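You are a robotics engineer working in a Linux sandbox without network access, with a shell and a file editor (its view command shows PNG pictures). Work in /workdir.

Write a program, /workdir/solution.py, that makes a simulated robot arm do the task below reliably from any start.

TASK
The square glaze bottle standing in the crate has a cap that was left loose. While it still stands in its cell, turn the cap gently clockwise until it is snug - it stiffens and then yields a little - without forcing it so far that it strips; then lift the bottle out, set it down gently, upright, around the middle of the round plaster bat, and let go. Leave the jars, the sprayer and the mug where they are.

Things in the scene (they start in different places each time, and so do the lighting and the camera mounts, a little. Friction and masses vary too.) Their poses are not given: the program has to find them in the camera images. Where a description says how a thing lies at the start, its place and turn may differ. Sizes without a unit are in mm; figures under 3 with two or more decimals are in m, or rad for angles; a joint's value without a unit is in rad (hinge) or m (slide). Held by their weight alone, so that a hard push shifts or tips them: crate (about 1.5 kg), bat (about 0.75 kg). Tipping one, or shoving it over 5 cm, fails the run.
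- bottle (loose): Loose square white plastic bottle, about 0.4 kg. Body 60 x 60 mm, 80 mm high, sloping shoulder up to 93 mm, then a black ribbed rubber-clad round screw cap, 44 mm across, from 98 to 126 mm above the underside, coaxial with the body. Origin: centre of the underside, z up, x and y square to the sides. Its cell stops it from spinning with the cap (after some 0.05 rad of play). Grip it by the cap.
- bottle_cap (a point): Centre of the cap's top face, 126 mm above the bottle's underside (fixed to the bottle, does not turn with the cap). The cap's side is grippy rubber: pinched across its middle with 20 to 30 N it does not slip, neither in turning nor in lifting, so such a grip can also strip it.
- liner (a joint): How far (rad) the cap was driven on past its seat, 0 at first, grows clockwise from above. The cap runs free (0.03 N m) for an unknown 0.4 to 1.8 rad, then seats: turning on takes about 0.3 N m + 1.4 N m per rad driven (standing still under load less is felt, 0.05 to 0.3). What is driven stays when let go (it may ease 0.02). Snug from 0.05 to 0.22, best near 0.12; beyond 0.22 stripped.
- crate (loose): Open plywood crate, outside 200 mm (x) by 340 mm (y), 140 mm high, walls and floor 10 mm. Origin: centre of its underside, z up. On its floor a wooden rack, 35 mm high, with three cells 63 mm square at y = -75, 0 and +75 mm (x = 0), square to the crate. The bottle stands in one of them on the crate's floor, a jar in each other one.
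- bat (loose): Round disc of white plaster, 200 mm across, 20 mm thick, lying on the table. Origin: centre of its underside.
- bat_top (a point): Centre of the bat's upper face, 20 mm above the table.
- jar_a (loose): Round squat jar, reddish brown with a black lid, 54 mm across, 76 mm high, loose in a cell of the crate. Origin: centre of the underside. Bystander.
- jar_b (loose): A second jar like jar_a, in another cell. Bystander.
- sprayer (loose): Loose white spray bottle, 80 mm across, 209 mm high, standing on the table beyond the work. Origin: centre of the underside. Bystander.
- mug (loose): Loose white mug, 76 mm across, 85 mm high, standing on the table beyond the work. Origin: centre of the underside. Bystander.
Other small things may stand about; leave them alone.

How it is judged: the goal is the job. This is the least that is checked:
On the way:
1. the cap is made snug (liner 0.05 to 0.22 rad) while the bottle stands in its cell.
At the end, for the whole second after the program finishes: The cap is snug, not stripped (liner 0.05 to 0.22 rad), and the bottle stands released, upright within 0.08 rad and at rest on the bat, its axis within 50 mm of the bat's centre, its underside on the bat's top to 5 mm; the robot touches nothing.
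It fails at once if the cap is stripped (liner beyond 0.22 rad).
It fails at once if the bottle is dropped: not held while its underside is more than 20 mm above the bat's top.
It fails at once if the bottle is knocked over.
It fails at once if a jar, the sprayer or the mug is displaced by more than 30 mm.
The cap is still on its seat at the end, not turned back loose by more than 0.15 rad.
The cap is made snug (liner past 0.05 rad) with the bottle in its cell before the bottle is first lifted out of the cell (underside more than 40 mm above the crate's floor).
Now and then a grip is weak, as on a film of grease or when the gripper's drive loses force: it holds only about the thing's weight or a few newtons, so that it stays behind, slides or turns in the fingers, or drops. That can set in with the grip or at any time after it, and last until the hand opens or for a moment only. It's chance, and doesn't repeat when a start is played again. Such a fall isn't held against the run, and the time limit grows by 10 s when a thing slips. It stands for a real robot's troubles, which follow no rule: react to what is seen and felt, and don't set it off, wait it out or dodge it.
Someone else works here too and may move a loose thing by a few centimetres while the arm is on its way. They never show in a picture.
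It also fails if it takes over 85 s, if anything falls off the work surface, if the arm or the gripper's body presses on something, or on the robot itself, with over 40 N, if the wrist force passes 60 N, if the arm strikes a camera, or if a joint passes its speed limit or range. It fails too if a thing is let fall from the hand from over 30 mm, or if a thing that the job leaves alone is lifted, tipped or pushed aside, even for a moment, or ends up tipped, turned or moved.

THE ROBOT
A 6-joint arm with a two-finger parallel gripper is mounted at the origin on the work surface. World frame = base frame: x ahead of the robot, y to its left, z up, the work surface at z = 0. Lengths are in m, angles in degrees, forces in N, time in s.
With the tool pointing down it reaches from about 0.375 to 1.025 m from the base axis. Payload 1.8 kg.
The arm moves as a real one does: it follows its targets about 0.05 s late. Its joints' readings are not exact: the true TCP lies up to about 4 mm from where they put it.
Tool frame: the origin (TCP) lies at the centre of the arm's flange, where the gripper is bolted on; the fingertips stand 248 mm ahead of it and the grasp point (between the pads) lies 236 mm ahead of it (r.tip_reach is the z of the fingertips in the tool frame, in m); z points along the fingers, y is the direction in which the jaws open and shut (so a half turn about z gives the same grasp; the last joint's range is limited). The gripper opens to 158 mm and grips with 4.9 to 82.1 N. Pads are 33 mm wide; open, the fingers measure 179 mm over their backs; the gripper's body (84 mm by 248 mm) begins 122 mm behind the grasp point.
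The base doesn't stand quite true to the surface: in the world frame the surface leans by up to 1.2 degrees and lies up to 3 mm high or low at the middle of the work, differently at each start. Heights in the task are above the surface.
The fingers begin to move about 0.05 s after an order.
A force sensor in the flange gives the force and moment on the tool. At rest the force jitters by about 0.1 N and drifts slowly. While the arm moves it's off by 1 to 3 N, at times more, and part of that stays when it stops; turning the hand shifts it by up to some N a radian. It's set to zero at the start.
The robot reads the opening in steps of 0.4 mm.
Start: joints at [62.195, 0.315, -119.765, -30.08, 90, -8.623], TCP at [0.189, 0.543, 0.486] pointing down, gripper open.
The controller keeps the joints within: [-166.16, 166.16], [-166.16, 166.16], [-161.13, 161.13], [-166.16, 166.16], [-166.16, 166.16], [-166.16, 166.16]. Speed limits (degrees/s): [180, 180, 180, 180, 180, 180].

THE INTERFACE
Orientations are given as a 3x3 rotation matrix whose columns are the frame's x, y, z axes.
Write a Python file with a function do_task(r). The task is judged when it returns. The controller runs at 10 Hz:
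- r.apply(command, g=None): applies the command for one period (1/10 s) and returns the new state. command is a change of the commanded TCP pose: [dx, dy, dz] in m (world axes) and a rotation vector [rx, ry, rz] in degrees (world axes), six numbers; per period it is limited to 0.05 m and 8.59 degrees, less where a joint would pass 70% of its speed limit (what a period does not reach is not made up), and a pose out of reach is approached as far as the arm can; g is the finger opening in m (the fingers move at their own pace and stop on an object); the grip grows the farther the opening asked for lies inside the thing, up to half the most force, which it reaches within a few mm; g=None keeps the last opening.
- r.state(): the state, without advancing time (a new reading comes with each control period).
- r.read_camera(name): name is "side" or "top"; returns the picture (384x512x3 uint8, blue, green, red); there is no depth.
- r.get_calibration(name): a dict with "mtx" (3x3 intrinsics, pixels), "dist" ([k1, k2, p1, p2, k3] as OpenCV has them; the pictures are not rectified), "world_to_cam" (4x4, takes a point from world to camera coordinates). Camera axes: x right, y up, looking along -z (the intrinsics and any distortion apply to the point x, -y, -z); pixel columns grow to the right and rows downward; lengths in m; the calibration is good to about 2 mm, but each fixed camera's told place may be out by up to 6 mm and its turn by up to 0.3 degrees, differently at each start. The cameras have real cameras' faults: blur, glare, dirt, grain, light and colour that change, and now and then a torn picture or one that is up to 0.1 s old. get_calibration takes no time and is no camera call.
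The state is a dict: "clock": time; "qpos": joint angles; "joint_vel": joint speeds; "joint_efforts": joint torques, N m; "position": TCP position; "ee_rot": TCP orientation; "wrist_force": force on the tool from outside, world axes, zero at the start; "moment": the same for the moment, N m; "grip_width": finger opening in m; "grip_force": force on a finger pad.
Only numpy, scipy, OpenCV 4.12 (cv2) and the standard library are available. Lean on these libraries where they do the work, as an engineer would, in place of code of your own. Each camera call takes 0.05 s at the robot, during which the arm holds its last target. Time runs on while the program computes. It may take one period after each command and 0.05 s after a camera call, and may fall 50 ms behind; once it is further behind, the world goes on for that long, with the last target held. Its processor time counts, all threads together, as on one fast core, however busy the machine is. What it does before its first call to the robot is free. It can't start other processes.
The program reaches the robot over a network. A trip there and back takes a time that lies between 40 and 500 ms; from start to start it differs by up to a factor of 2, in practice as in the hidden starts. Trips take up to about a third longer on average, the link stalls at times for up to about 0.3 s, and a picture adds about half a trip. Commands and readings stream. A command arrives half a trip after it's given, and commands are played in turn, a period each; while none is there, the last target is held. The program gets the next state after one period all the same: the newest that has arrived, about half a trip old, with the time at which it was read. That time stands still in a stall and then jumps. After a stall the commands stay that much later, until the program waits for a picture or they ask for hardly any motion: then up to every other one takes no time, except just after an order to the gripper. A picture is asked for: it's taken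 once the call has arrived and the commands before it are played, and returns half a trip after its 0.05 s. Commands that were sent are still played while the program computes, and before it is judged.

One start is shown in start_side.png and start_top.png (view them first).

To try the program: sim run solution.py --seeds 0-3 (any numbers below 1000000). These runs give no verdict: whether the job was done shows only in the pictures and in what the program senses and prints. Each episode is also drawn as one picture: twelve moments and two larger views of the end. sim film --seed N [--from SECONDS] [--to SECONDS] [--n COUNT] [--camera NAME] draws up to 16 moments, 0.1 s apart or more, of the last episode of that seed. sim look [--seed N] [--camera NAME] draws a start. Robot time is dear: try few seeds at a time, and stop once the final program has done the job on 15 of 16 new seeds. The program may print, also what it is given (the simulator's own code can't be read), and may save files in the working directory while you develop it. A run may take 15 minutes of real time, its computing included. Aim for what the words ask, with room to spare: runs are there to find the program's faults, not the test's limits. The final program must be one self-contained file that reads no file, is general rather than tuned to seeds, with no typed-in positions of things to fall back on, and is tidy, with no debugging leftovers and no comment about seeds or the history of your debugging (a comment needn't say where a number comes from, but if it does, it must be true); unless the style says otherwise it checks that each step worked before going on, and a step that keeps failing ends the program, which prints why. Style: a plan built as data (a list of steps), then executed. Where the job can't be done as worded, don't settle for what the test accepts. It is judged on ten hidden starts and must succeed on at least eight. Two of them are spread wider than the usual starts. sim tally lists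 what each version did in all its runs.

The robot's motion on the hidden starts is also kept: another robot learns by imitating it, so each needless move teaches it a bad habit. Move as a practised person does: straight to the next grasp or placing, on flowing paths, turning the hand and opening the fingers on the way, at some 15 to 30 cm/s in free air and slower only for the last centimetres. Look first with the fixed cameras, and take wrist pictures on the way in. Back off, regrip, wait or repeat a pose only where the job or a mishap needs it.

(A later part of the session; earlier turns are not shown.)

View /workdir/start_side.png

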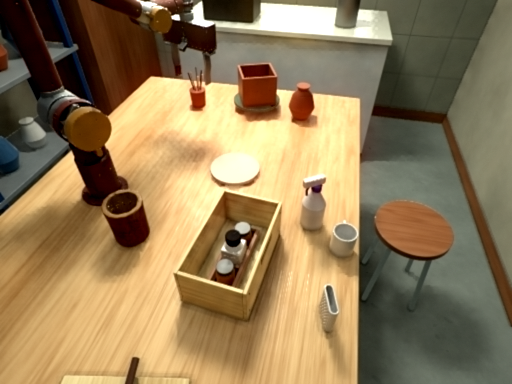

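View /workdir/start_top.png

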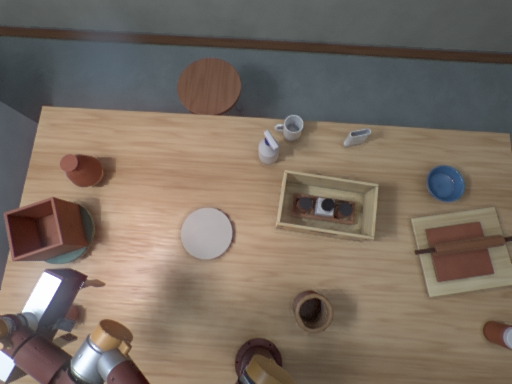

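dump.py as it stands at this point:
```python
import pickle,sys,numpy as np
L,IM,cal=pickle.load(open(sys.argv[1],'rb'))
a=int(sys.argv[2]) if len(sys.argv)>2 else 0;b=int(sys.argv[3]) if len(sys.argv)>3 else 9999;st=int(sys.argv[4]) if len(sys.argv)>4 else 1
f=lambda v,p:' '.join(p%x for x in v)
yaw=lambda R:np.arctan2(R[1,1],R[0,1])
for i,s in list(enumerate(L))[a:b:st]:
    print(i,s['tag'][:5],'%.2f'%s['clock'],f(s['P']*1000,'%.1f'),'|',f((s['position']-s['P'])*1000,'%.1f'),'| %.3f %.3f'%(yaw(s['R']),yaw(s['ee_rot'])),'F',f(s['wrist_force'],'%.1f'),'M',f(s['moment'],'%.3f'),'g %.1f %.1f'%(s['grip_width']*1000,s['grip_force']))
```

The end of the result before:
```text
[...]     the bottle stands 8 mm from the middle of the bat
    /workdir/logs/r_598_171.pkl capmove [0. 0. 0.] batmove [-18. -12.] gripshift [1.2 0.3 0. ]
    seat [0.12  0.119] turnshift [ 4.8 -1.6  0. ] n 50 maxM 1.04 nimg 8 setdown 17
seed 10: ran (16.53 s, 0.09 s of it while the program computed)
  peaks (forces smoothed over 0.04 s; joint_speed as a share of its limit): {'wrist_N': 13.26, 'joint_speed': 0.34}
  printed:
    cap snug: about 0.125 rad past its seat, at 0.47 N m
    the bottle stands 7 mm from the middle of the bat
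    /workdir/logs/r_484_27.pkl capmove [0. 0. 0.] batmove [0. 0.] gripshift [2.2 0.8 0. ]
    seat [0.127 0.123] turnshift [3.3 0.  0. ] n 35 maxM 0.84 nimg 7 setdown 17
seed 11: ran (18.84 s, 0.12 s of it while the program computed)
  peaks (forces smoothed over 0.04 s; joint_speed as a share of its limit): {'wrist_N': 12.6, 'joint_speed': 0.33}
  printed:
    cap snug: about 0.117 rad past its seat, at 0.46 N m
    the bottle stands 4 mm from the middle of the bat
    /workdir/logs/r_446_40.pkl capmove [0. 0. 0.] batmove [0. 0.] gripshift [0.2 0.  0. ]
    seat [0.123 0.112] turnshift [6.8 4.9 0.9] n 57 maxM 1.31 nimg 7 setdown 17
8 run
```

```bash
cd /workdir; python3 dump.py logs/r_411_183.pkl | grep -E "grip|tight|sight|set_d|let_g"; python3 dump.py logs/r_455_354.pkl | grep -E "tight" | tail -24;python3 dump.py logs/r_455_354.pkl | grep -E "carry|set_d"
```

```text
29 grip 4.05 411.7 183.5 361.1 | 0.7 -0.6 -2.3 | 0.349 0.349 F 4.0 -1.9 -1.4 M -0.186 0.049 0.077 g 89.9 0.0
30 grip 4.15 411.7 183.5 361.1 | 1.0 -0.5 -1.9 | 0.349 0.349 F 4.8 -2.4 0.0 M -0.186 -0.017 0.086 g 81.9 0.0
31 grip 4.26 411.7 183.5 361.1 | 0.8 -0.4 -2.1 | 0.349 0.349 F 5.1 -1.3 -0.7 M -0.136 0.023 0.092 g 68.2 0.0
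32 grip 4.36 411.7 183.5 361.1 | 1.0 -0.3 -1.7 | 0.349 0.349 F 5.6 -1.1 0.2 M -0.036 -0.013 0.095 g 63.2 0.0
33 grip 4.46 411.7 183.5 361.1 | 0.8 -0.3 -2.1 | 0.349 0.349 F 5.0 -0.8 0.0 M -0.019 0.044 0.097 g 59.1 0.0
34 grip 4.56 411.7 183.5 361.1 | 1.0 -0.3 -1.8 | 0.349 0.349 F 5.4 -0.4 0.2 M -0.025 -0.019 0.095 g 55.2 0.0
35 grip 4.65 411.7 183.5 361.1 | 0.8 -0.3 -2.0 | 0.349 0.349 F 5.7 -0.5 0.7 M 0.114 -0.305 0.084 g 51.4 0.6
36 grip 4.75 415.5 184.9 361.1 | -2.9 -1.7 -1.6 | 0.349 0.349 F 6.3 -0.1 -0.3 M 0.056 -0.255 0.088 g 47.6 0.4
37 grip 4.84 416.2 185.2 361.1 | -3.5 -1.8 -1.6 | 0.349 0.349 F 5.9 0.2 0.2 M 0.102 -0.298 0.087 g 46.1 0.7
38 grip 4.93 416.2 185.2 361.1 | -1.5 -1.5 -1.8 | 0.349 0.349 F 6.2 -0.5 0.1 M 0.074 -0.101 0.075 g 43.8 2.5
39 grip 5.03 416.2 185.2 361.1 | -0.9 -1.4 -1.9 | 0.349 0.349 F 4.4 -0.7 0.5 M -0.118 0.229 0.094 g 43.1 41.0
40 grip 5.15 416.2 185.2 361.1 | -0.5 -1.2 -1.9 | 0.349 0.349 F 4.3 -1.5 -0.1 M -0.155 0.405 0.091 g 43.1 41.0
41 tight 5.26 416.1 185.2 361.1 | 0.0 -1.1 -1.9 | 0.329 0.349 F 4.6 -0.7 -0.8 M -0.120 0.307 0.103 g 43.1 41.0
42 tight 5.35 416.1 185.2 361.1 | 0.3 -1.1 -1.9 | 0.289 0.335 F 4.0 -1.9 -2.5 M -0.134 0.194 0.101 g 43.1 41.0
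43 tight 5.46 416.1 185.2 361.1 | 0.4 -0.9 -1.9 | 0.249 0.299 F 4.2 -0.6 -1.8 M -0.066 0.184 0.100 g 43.1 41.0
44 tight 5.54 416.1 185.2 361.1 | 0.4 -1.0 -1.9 | 0.209 0.265 F 3.3 -0.8 -2.7 M -0.078 0.287 0.115 g 43.1 41.0
45 tight 5.66 416.1 185.2 361.1 | 0.4 -1.0 -1.9 | 0.169 0.222 F 1.6 -1.9 -0.4 M -0.177 0.716 0.113 g 43.1 41.0
46 tight 5.75 415.8 185.2 361.1 | 0.6 -1.0 -1.9 | 0.129 0.185 F 1.1 -2.0 -0.2 M -0.256 0.810 0.110 g 43.1 41.0
47 tight 5.86 415.6 185.1 361.1 | 0.8 -1.0 -1.9 | 0.089 0.142 F 1.7 -2.3 -0.1 M -0.299 0.682 0.110 g 43.1 41.0
48 tight 5.95 415.4 185.1 361.1 | 1.1 -1.0 -1.9 | 0.049 0.105 F 1.8 -1.9 0.4 M -0.328 0.682 0.109 g 43.1 41.0
49 tight 6.05 415.2 185.1 361.1 | 1.3 -1.0 -1.9 | 0.009 0.065 F 0.2 -3.3 -0.7 M -0.315 0.679 0.091 g 43.1 41.0
50 tight 6.15 415.0 185.0 361.1 | 1.5 -0.9 -1.9 | -0.031 0.025 F 1.0 -2.4 -0.9 M -0.317 0.638 0.084 g 43.1 41.0
51 tight 6.25 414.8 185.0 361.1 | 1.6 -0.9 -1.9 | -0.071 -0.015 F 0.4 -1.9 -0.2 M -0.327 0.650 0.080 g 43.1 41.0
52 tight 6.35 414.6 184.9 361.1 | 1.8 -0.8 -1.9 | -0.111 -0.055 F 0.4 -0.6 -0.3 M -0.328 0.687 0.065 g 43.1 41.0
53 tight 6.46 414.4 184.9 361.1 | 2.0 -0.8 -2.0 | -0.151 -0.098 F -1.2 -1.9 1.3 M -0.431 1.141 0.085 g 43.1 41.0
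54 tight 6.55 414.1 184.8 361.1 | 2.3 -0.7 -2.0 | -0.191 -0.135 F -3.3 -2.8 3.2 M -0.497 1.510 0.078 g 43.1 41.0
55 tight 6.66 413.5 184.7 361.1 | 2.8 -0.5 -1.9 | -0.231 -0.178 F -5.7 -2.3 4.9 M -0.553 1.885 0.061 g 43.1 41.0
56 tight 6.76 412.9 184.5 361.1 | 3.4 -0.4 -1.9 | -0.271 -0.218 F -5.9 -1.9 6.3 M -0.574 2.206 0.072 g 43.1 41.0
57 tight 6.85 412.0 184.4 361.2 | 4.1 -0.2 -1.9 | -0.311 -0.255 F -5.2 -1.6 3.4 M -0.421 1.755 0.065 g 43.1 41.0
58 tight 6.95 411.4 184.3 361.2 | 4.2 -0.3 -2.0 | -0.351 -0.295 F -1.1 0.2 -1.4 M -0.105 0.546 0.042 g 43.1 41.0
59 tight 7.06 411.3 184.3 361.2 | 3.7 -0.4 -1.9 | -0.391 -0.338 F -0.6 0.7 -3.5 M -0.011 0.274 0.015 g 43.1 41.0
60 tight 7.13 411.2 184.3 361.2 | 3.4 -0.5 -1.9 | -0.431 -0.369 F -0.5 0.5 -2.5 M -0.016 0.196 0.039 g 43.1 41.0
61 tight 7.25 411.2 184.3 361.2 | 3.3 -0.5 -1.9 | -0.471 -0.415 F -1.0 0.3 -3.3 M -0.018 0.346 0.029 g 43.1 41.0
62 tight 7.36 411.2 184.3 361.2 | 3.4 -0.5 -2.0 | -0.511 -0.459 F -2.5 0.2 -1.4 M -0.050 0.537 0.028 g 43.1 41.0
63 tight 7.46 411.0 184.3 361.2 | 3.5 -0.5 -2.0 | -0.551 -0.499 F -2.1 1.1 -1.3 M -0.027 0.506 0.009 g 43.1 41.0
64 tight 7.56 410.9 184.3 361.2 | 3.5 -0.5 -2.0 | -0.591 -0.539 F -2.6 1.9 -1.5 M 0.023 0.501 0.006 g 43.1 41.0
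65 tight 7.66 410.8 184.3 361.2 | 3.5 -0.5 -2.0 | -0.631 -0.579 F -2.7 2.9 -2.1 M 0.089 0.447 0.002 g 43.1 41.0
66 tight 7.76 410.6 184.3 361.2 | 3.5 -0.5 -2.0 | -0.671 -0.619 F -2.6 3.0 -2.2 M 0.104 0.403 -0.007 g 43.1 41.0
67 tight 7.86 410.5 184.3 361.2 | 3.5 -0.5 -1.9 | -0.711 -0.659 F -2.8 2.9 -2.4 M 0.161 0.382 -0.010 g 43.1 41.0
68 tight 7.96 410.5 184.3 361.2 | 3.5 -0.5 -1.9 | -0.751 -0.699 F -3.3 3.2 -2.3 M 0.200 0.399 -0.013 g 43.1 41.0
69 tight 8.06 410.4 184.3 361.2 | 3.5 -0.5 -1.9 | -0.791 -0.739 F -3.1 3.0 -2.4 M 0.231 0.419 0.006 g 43.1 41.0
70 tight 8.16 410.3 184.3 361.2 | 3.5 -0.5 -1.9 | -0.831 -0.779 F -2.9 3.3 -2.8 M 0.270 0.417 -0.011 g 43.1 41.0
71 tight 8.26 410.2 184.3 361.2 | 3.5 -0.5 -1.9 | -0.871 -0.819 F -3.4 4.3 -3.7 M 0.309 0.390 -0.035 g 43.1 41.0
72 tight 8.33 410.1 184.4 361.2 | 3.4 -0.4 -1.9 | -0.911 -0.847 F -4.7 4.3 1.2 M 0.350 1.051 0.189 g 43.1 41.0
73 tight 8.45 409.7 184.4 361.2 | 3.5 -0.3 -1.8 | -0.926 -0.893 F -8.0 5.9 2.8 M 0.487 1.536 0.307 g 43.1 41.0
74 tight 8.56 409.1 184.5 361.2 | 3.9 -0.4 -1.8 | -0.941 -0.919 F -7.2 5.6 1.2 M 0.596 1.224 0.334 g 43.1 41.0
75 tight 8.66 408.7 184.7 361.2 | 3.6 -0.8 -1.8 | -0.956 -0.936 F -3.2 6.7 -2.6 M 0.730 0.262 0.331 g 43.1 41.0
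76 tight 8.74 408.7 184.9 361.2 | 2.9 -1.2 -1.6 | -0.971 -0.950 F -1.7 8.4 -4.9 M 0.953 -0.319 0.337 g 43.1 41.0
77 tight 8.86 408.7 185.2 361.2 | 1.8 -1.5 -1.4 | -0.986 -0.968 F -1.3 8.0 -4.5 M 0.880 -0.290 0.341 g 43.1 41.0
78 tight 8.95 408.7 185.5 361.2 | 1.3 -1.6 -1.4 | -1.001 -0.981 F -1.0 6.6 -4.6 M 0.646 -0.221 0.354 g 43.1 41.0
79 tight 9.06 408.7 185.6 361.2 | 1.0 -1.3 -1.4 | -1.015 -0.997 F -0.4 5.8 -5.6 M 0.540 -0.375 0.390 g 43.1 41.0
80 tight 9.16 408.8 185.8 361.2 | 0.8 -1.0 -1.4 | -1.015 -1.011 F -0.6 5.4 -5.6 M 0.420 -0.431 0.404 g 43.1 41.0
110 sight 12.65 606.1 -123.1 400.3 | -0.4 -2.2 0.4 | -1.000 -1.000 F -2.7 4.1 -3.7 M -0.040 -0.002 -0.079 g 43.1 41.0
111 sight 12.75 609.5 -117.5 398.4 | -3.5 -7.8 0.9 | -1.000 -1.000 F -1.7 4.4 -4.2 M -0.000 -0.068 -0.070 g 43.1 41.0
112 sight 12.85 612.9 -111.9 396.6 | -5.7 -12.1 0.3 | -1.000 -1.006 F -3.1 1.3 -3.7 M -0.582 0.052 -0.078 g 43.1 41.0
113 sight 12.94 614.0 -110.0 395.9 | -4.3 -7.2 -3.0 | -1.000 -1.004 F -2.3 5.7 -5.7 M 0.132 0.060 -0.071 g 43.1 41.0
114 set_d 13.05 614.0 -110.0 390.9 | -1.3 -2.3 1.0 | -1.000 -1.002 F -2.6 4.8 -5.6 M 0.151 -0.011 -0.061 g 43.1 41.0
115 set_d 13.14 614.0 -110.0 386.9 | 0.5 -1.4 5.7 | -1.000 -1.001 F -1.4 4.8 -2.5 M 0.041 -0.154 -0.074 g 43.1 41.0
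116 set_d 13.25 614.0 -110.0 391.6 | 1.4 -1.5 -3.8 | -1.000 -1.001 F -3.7 4.0 -5.9 M -0.069 0.183 -0.070 g 43.1 41.0
117 let_g 13.33 614.0 -110.0 391.6 | 1.6 -1.4 -5.4 | -1.000 -1.001 F -2.6 4.8 -5.9 M 0.122 0.135 -0.070 g 43.1 41.0
118 let_g 13.44 614.0 -110.0 391.6 | 1.5 -0.9 -2.2 | -1.000 -1.001 F -3.3 4.7 0.4 M -0.038 0.068 -0.077 g 45.3 0.0
119 let_g 13.54 614.0 -110.0 391.6 | 1.5 -0.7 -1.1 | -1.000 -1.000 F -2.3 3.6 -0.1 M -0.033 -0.015 -0.072 g 68.6 0.0
120 let_g 13.64 614.0 -110.0 394.2 | 1.1 -0.5 -4.5 | -1.000 -1.000 F -2.6 4.7 -0.3 M -0.018 0.015 -0.078 g 86.9 0.0
121 let_g 13.75 614.2 -110.2 402.1 | 0.6 -0.3 -11.4 | -1.000 -1.000 F -2.8 4.9 -0.4 M -0.025 -0.043 -0.078 g 89.5 0.0
122 let_g 13.85 614.4 -110.4 415.2 | -0.7 0.4 -22.4 | -1.000 -1.000 F -2.7 4.6 -1.5 M 0.003 0.017 -0.072 g 89.9 0.0
123 let_g 13.93 614.7 -110.8 432.8 | -0.7 0.6 -31.5 | -1.000 -1.000 F -2.1 5.7 -0.8 M 0.005 -0.039 -0.093 g 89.9 0.0
124 let_g 14.05 615.0 -111.1 450.3 | -0.3 0.7 -30.2 | -1.000 -1.000 F -3.4 5.1 -2.1 M -0.023 -0.079 -0.080 g 89.9 0.0
125 let_g 14.15 615.2 -111.3 463.4 | -0.2 0.9 -24.7 | -1.000 -1.000 F -3.5 3.8 -1.1 M -0.009 -0.034 -0.066 g 89.9 0.0
126 let_g 14.24 615.4 -111.5 471.3 | -0.0 0.9 -16.3 | -1.000 -1.000 F -2.1 4.0 0.7 M -0.037 0.009 -0.071 g 89.9 0.0
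127 let_g 14.33 615.4 -111.5 473.9 | 0.1 0.9 -7.6 | -1.000 -1.000 F -2.7 4.7 1.2 M -0.055 0.043 -0.079 g 89.9 0.0
92 tight 10.40 461.1 -352.7 359.1 | -0.6 -0.4 -1.1 | -0.941 -0.894 F 3.0 -0.2 -3.0 M 0.087 -0.451 0.024 g 43.1 41.0
93 tight 10.50 461.2 -352.7 359.1 | -0.6 -0.4 -1.1 | -0.981 -0.934 F 3.4 1.1 -3.1 M 0.133 -0.475 -0.022 g 43.1 41.0
94 tight 10.60 461.2 -352.7 359.1 | -0.6 -0.4 -1.1 | -1.021 -0.974 F 3.3 -0.4 -3.0 M 0.066 -0.469 0.024 g 43.1 41.0
95 tight 10.69 461.3 -352.7 359.1 | -0.6 -0.4 -1.1 | -1.061 -1.011 F 3.8 -0.1 -2.9 M 0.097 -0.503 -0.002 g 43.1 41.0
96 tight 10.80 461.3 -352.7 359.1 | -0.6 -0.4 -1.0 | -1.101 -1.054 F 3.8 -0.1 -2.1 M 0.114 -0.438 -0.006 g 43.1 41.0
97 tight 10.89 461.4 -352.7 359.1 | -0.6 -0.4 -1.0 | -1.141 -1.091 F 3.8 -1.1 -2.8 M 0.053 -0.506 0.016 g 43.1 41.0
98 tight 10.99 461.4 -352.7 359.1 | -0.6 -0.4 -1.0 | -1.181 -1.131 F 4.3 -0.5 -2.8 M 0.086 -0.545 -0.017 g 43.1 41.0
99 tight 11.09 461.5 -352.7 359.1 | -0.6 -0.4 -1.0 | -1.221 -1.171 F 4.6 -0.2 -2.9 M 0.079 -0.553 -0.031 g 43.1 41.0
100 tight 11.19 461.6 -352.7 359.1 | -0.6 -0.4 -0.9 | -1.261 -1.211 F 5.0 -1.1 -2.8 M 0.016 -0.585 -0.010 g 43.1 41.0
101 tight 11.29 461.7 -352.7 359.1 | -0.6 -0.5 -0.9 | -1.301 -1.251 F 4.3 0.0 -3.1 M 0.042 -0.586 -0.032 g 43.1 41.0
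102 tight 11.39 461.7 -352.7 359.1 | -0.6 -0.5 -0.9 | -1.341 -1.291 F 4.4 -0.2 -2.7 M 0.057 -0.549 -0.034 g 43.1 41.0
103 tight 11.49 461.8 -352.7 359.1 | -0.5 -0.5 -0.9 | -1.381 -1.331 F 4.3 -0.8 -2.6 M -0.051 -0.582 -0.012 g 43.1 41.0
104 tight 11.60 461.8 -352.7 359.1 | -0.5 -0.5 -0.9 | -1.421 -1.375 F 4.9 -0.3 -2.2 M -0.029 -0.643 -0.057 g 43.1 41.0
105 tight 11.70 461.9 -352.7 359.1 | -0.5 -0.5 -0.8 | -1.461 -1.415 F 5.2 -0.7 -2.0 M -0.038 -0.644 -0.061 g 43.1 41.0
106 tight 11.77 462.0 -352.7 359.1 | -0.6 -0.6 -0.8 | -1.501 -1.441 F 3.9 -1.7 -2.8 M -0.134 -0.581 -0.009 g 43.1 41.0
107 tight 11.90 462.1 -352.7 359.1 | -0.5 -0.6 -0.8 | -1.541 -1.495 F 5.5 -2.0 -2.6 M -0.118 -0.652 -0.069 g 43.1 41.0
108 tight 11.99 462.1 -352.7 359.1 | -0.5 -0.6 -0.8 | -1.581 -1.529 F 6.5 -2.0 -2.6 M -0.252 -0.794 0.207 g 43.1 41.0
109 tight 12.09 462.3 -352.8 359.1 | -0.6 -0.6 -0.7 | -1.596 -1.569 F 6.3 -2.4 -3.2 M -0.350 -0.772 0.257 g 43.1 41.0
110 tight 12.20 462.4 -352.8 359.1 | -0.6 -0.5 -0.8 | -1.611 -1.592 F 6.1 -2.5 -2.4 M -0.338 -0.725 0.278 g 43.1 41.0
111 tight 12.30 462.5 -352.9 359.1 | -0.5 -0.6 -0.8 | -1.626 -1.607 F 5.1 -3.1 -2.3 M -0.484 -0.716 0.327 g 43.1 41.0
112 tight 12.40 462.6 -353.0 359.1 | -0.5 -0.5 -0.8 | -1.641 -1.623 F 6.2 -3.7 -1.4 M -0.541 -0.768 0.330 g 43.1 41.0
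113 tight 12.49 462.7 -353.2 359.1 | -0.5 -0.4 -0.8 | -1.656 -1.637 F 6.0 -3.1 -0.9 M -0.517 -0.753 0.331 g 43.1 41.0
114 tight 12.60 462.8 -353.3 359.1 | -0.5 -0.4 -0.9 | -1.671 -1.653 F 5.7 -3.7 0.4 M -0.510 -0.684 0.386 g 43.1 41.0
115 tight 12.68 462.9 -353.4 359.1 | -0.5 -0.3 -0.9 | -1.671 -1.666 F 5.7 -4.4 0.3 M -0.533 -0.708 0.391 g 43.1 41.0
116 carry 12.79 462.9 -353.4 362.1 | -0.4 -0.4 -3.9 | -1.660 -1.670 F 5.4 -3.5 1.0 M -0.486 -0.677 0.380 g 43.1 41.0
117 carry 12.89 462.9 -353.4 370.9 | -0.1 -0.8 -12.7 | -1.656 -1.667 F 7.8 -4.9 0.1 M -0.959 -1.170 0.168 g 43.1 41.0
118 carry 12.99 462.9 -353.4 385.7 | -1.3 -0.1 -24.9 | -1.656 -1.662 F 4.7 -4.5 -7.6 M -1.151 -0.864 -0.002 g 43.1 41.0
119 carry 13.09 462.9 -353.4 406.3 | -1.7 0.5 -33.7 | -1.656 -1.661 F 4.4 -2.4 -6.3 M -0.613 -0.539 -0.066 g 43.1 41.0
120 carry 13.20 462.9 -353.4 432.9 | -1.5 0.5 -39.0 | -1.656 -1.661 F 5.2 -1.5 -7.0 M -0.379 -0.502 -0.149 g 43.1 41.0
121 carry 13.29 462.9 -353.4 461.4 | -1.6 0.7 -45.2 | -1.656 -1.661 F 3.9 -0.4 -6.3 M -0.047 -0.297 -0.131 g 43.1 41.0
122 carry 13.40 463.3 -351.9 489.9 | -1.7 -1.2 -41.8 | -1.656 -1.661 F 4.7 -1.5 -4.0 M -0.213 -0.439 -0.117 g 43.1 41.0
123 carry 13.49 465.1 -346.0 517.7 | -3.1 -6.3 -42.6 | -1.656 -1.659 F 5.1 -2.8 -3.5 M -0.290 -0.361 -0.133 g 43.1 41.0
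124 carry 13.60 468.8 -334.0 543.2 | -5.3 -13.4 -38.1 | -1.656 -1.658 F 4.0 -1.5 -4.3 M -0.264 -0.289 -0.132 g 43.1 41.0
125 carry 13.70 474.5 -314.9 563.4 | -7.8 -21.9 -32.0 | -1.656 -1.659 F 4.6 -2.3 -5.0 M -0.275 -0.276 -0.144 g 43.1 41.0
126 carry 13.78 481.8 -290.9 576.6 | -10.6 -31.8 -26.3 | -1.656 -1.659 F 4.6 -4.3 -2.2 M -0.608 -0.246 -0.131 g 43.1 41.0
127 carry 13.90 489.9 -264.3 583.1 | -10.5 -31.5 -14.6 | -1.656 -1.659 F 5.1 -2.4 -3.0 M -0.266 -0.316 -0.111 g 43.1 41.0
128 carry 14.00 498.1 -237.1 584.9 | -10.8 -32.3 -8.9 | -1.656 -1.659 F 5.2 -1.5 -2.9 M -0.116 -0.361 -0.146 g 43.1 41.0
129 carry 14.10 506.4 -209.8 584.9 | -10.1 -32.8 -4.2 | -1.656 -1.658 F 3.9 -0.5 -3.6 M -0.117 -0.407 -0.125 g 43.1 41.0
130 carry 14.19 514.7 -182.5 584.9 | -10.5 -35.1 -2.3 | -1.656 -1.658 F 5.0 -1.6 -2.4 M -0.229 -0.394 -0.095 g 43.1 41.0
131 carry 14.30 523.0 -155.2 584.9 | -9.9 -32.7 -4.1 | -1.656 -1.658 F 5.4 -1.7 -5.7 M -0.163 -0.350 -0.136 g 43.1 41.0
132 carry 14.40 531.2 -127.9 584.9 | -9.9 -32.7 -3.8 | -1.656 -1.658 F 5.9 -2.8 -3.2 M -0.163 -0.394 -0.107 g 43.1 41.0
133 carry 14.50 539.5 -100.6 584.9 | -10.4 -32.5 -3.9 | -1.656 -1.658 F 5.0 -2.8 -3.9 M -0.189 -0.390 -0.112 g 43.1 41.0
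134 carry 14.60 547.8 -73.2 584.9 | -12.1 -31.8 -4.1 | -1.656 -1.658 F 5.1 -2.6 -3.9 M -0.150 -0.363 -0.138 g 43.1 41.0
135 carry 14.68 556.1 -45.9 584.9 | -14.1 -36.2 -4.9 | -1.656 -1.658 F 5.0 -2.4 -3.1 M -0.136 -0.342 -0.104 g 43.1 41.0
136 carry 14.79 564.3 -18.6 584.9 | -13.6 -34.1 -5.2 | -1.656 -1.658 F 5.2 -2.7 -4.5 M -0.133 -0.410 -0.132 g 43.1 41.0
137 carry 14.88 572.6 8.7 584.9 | -14.4 -36.5 -5.4 | -1.656 -1.658 F 5.1 -2.2 -4.3 M -0.140 -0.386 -0.160 g 43.1 41.0
138 carry 15.00 580.9 36.0 584.9 | -13.1 -32.1 -6.1 | -1.656 -1.658 F 6.4 -1.3 -4.5 M -0.139 -0.443 -0.124 g 43.1 41.0
139 carry 15.10 589.2 63.3 584.4 | -13.2 -32.2 -6.0 | -1.656 -1.658 F 4.9 -1.1 -5.1 M -0.167 -0.385 -0.114 g 43.1 41.0
140 carry 15.20 597.3 90.3 580.4 | -12.9 -32.1 -2.0 | -1.656 -1.658 F 3.0 -2.1 -4.0 M -0.116 -0.355 -0.107 g 43.1 41.0
141 carry 15.26 605.1 115.8 570.5 | -15.8 -41.8 7.2 | -1.656 -1.658 F 3.7 -1.5 -3.9 M -0.121 -0.380 -0.154 g 43.1 41.0
142 carry 15.40 611.7 137.5 553.4 | -11.0 -26.5 14.4 | -1.656 -1.657 F 7.1 -1.7 -3.2 M -0.036 -0.648 -0.153 g 43.1 41.0
143 carry 15.50 616.3 152.9 530.0 | -11.8 -29.1 28.7 | -1.656 -1.658 F -3.5 -9.5 -4.6 M -1.359 1.229 -0.108 g 43.1 41.0
144 carry 15.60 618.9 161.4 503.0 | -5.9 -17.4 44.1 | -1.656 -1.656 F 6.5 3.3 -0.9 M 0.738 -0.669 -0.112 g 43.1 41.0
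145 carry 15.69 619.9 164.7 474.7 | -3.5 -8.3 46.7 | -1.656 -1.655 F 6.2 -0.9 -5.0 M 0.080 -0.420 -0.125 g 43.1 41.0
146 carry 15.78 620.0 165.0 448.1 | -1.7 -2.8 45.8 | -1.656 -1.656 F 5.3 -1.3 -5.4 M -0.062 -0.341 -0.144 g 43.1 41.0
147 carry 15.89 620.0 165.0 427.5 | -0.8 -0.0 36.3 | -1.656 -1.656 F 4.4 -2.3 -5.0 M -0.135 -0.389 -0.116 g 43.1 41.0
148 carry 15.99 620.0 165.0 412.7 | -0.8 -0.3 24.9 | -1.656 -1.657 F 4.5 -2.7 -6.4 M -0.226 -0.396 -0.121 g 43.1 41.0
149 carry 16.10 620.0 165.0 403.9 | -0.9 -0.2 13.0 | -1.656 -1.657 F 4.9 -1.7 -5.3 M -0.069 -0.343 -0.127 g 43.1 41.0
150 carry 16.18 620.0 165.0 400.9 | -0.5 -0.3 5.7 | -1.656 -1.657 F 5.8 -2.1 -5.9 M -0.176 -0.523 -0.141 g 43.1 41.0
151 set_d 16.48 620.0 165.0 395.9 | -0.1 0.0 4.1 | -1.656 -1.656 F 5.6 -2.5 -3.5 M -0.198 -0.341 -0.130 g 43.1 41.0
152 set_d 16.59 620.0 165.0 390.9 | 0.1 -0.0 6.1 | -1.656 -1.657 F 6.1 -0.7 -3.5 M -0.009 -0.539 -0.149 g 43.1 41.0
153 set_d 16.69 620.0 165.0 386.9 | -0.7 -0.2 2.2 | -1.656 -1.657 F 4.3 -2.0 -5.1 M -0.188 -0.256 -0.128 g 43.1 41.0
154 set_d 16.79 620.0 165.0 384.5 | -0.9 -0.1 -0.2 | -1.656 -1.657 F 4.1 -2.5 -3.5 M -0.153 -0.260 -0.096 g 43.1 41.0
155 set_d 16.88 620.0 165.0 383.1 | -0.6 -0.2 -0.2 | -1.656 -1.657 F 4.2 -2.2 -3.7 M -0.164 -0.266 -0.105 g 43.1 41.0
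156 set_d 16.99 620.0 165.0 381.7 | -0.5 -0.1 0.1 | -1.656 -1.657 F 4.8 -1.7 -3.7 M -0.125 -0.288 -0.120 g 43.1 41.0
157 set_d 17.08 620.0 165.0 380.3 | -0.4 -0.2 0.3 | -1.656 -1.657 F 4.4 -2.3 -3.8 M -0.167 -0.287 -0.095 g 43.1 41.0
158 set_d 17.19 620.0 165.0 378.9 | -0.5 -0.1 -0.0 | -1.656 -1.656 F 5.1 -1.2 -4.2 M -0.082 -0.306 -0.143 g 43.1 41.0
159 set_d 17.29 620.0 165.0 377.5 | -0.5 -0.2 -0.1 | -1.656 -1.656 F 4.9 -1.6 -4.2 M -0.111 -0.308 -0.138 g 43.1 41.0
160 set_d 17.39 620.0 165.0 376.1 | -0.2 -0.2 0.8 | -1.656 -1.656 F 3.9 -1.9 -0.7 M -0.221 -0.155 -0.099 g 43.1 41.0
161 set_d 17.49 620.0 165.0 375.9 | 0.1 -0.2 0.8 | -1.656 -1.656 F 2.1 -3.3 4.2 M -0.415 0.449 -0.073 g 43.1 41.0
```

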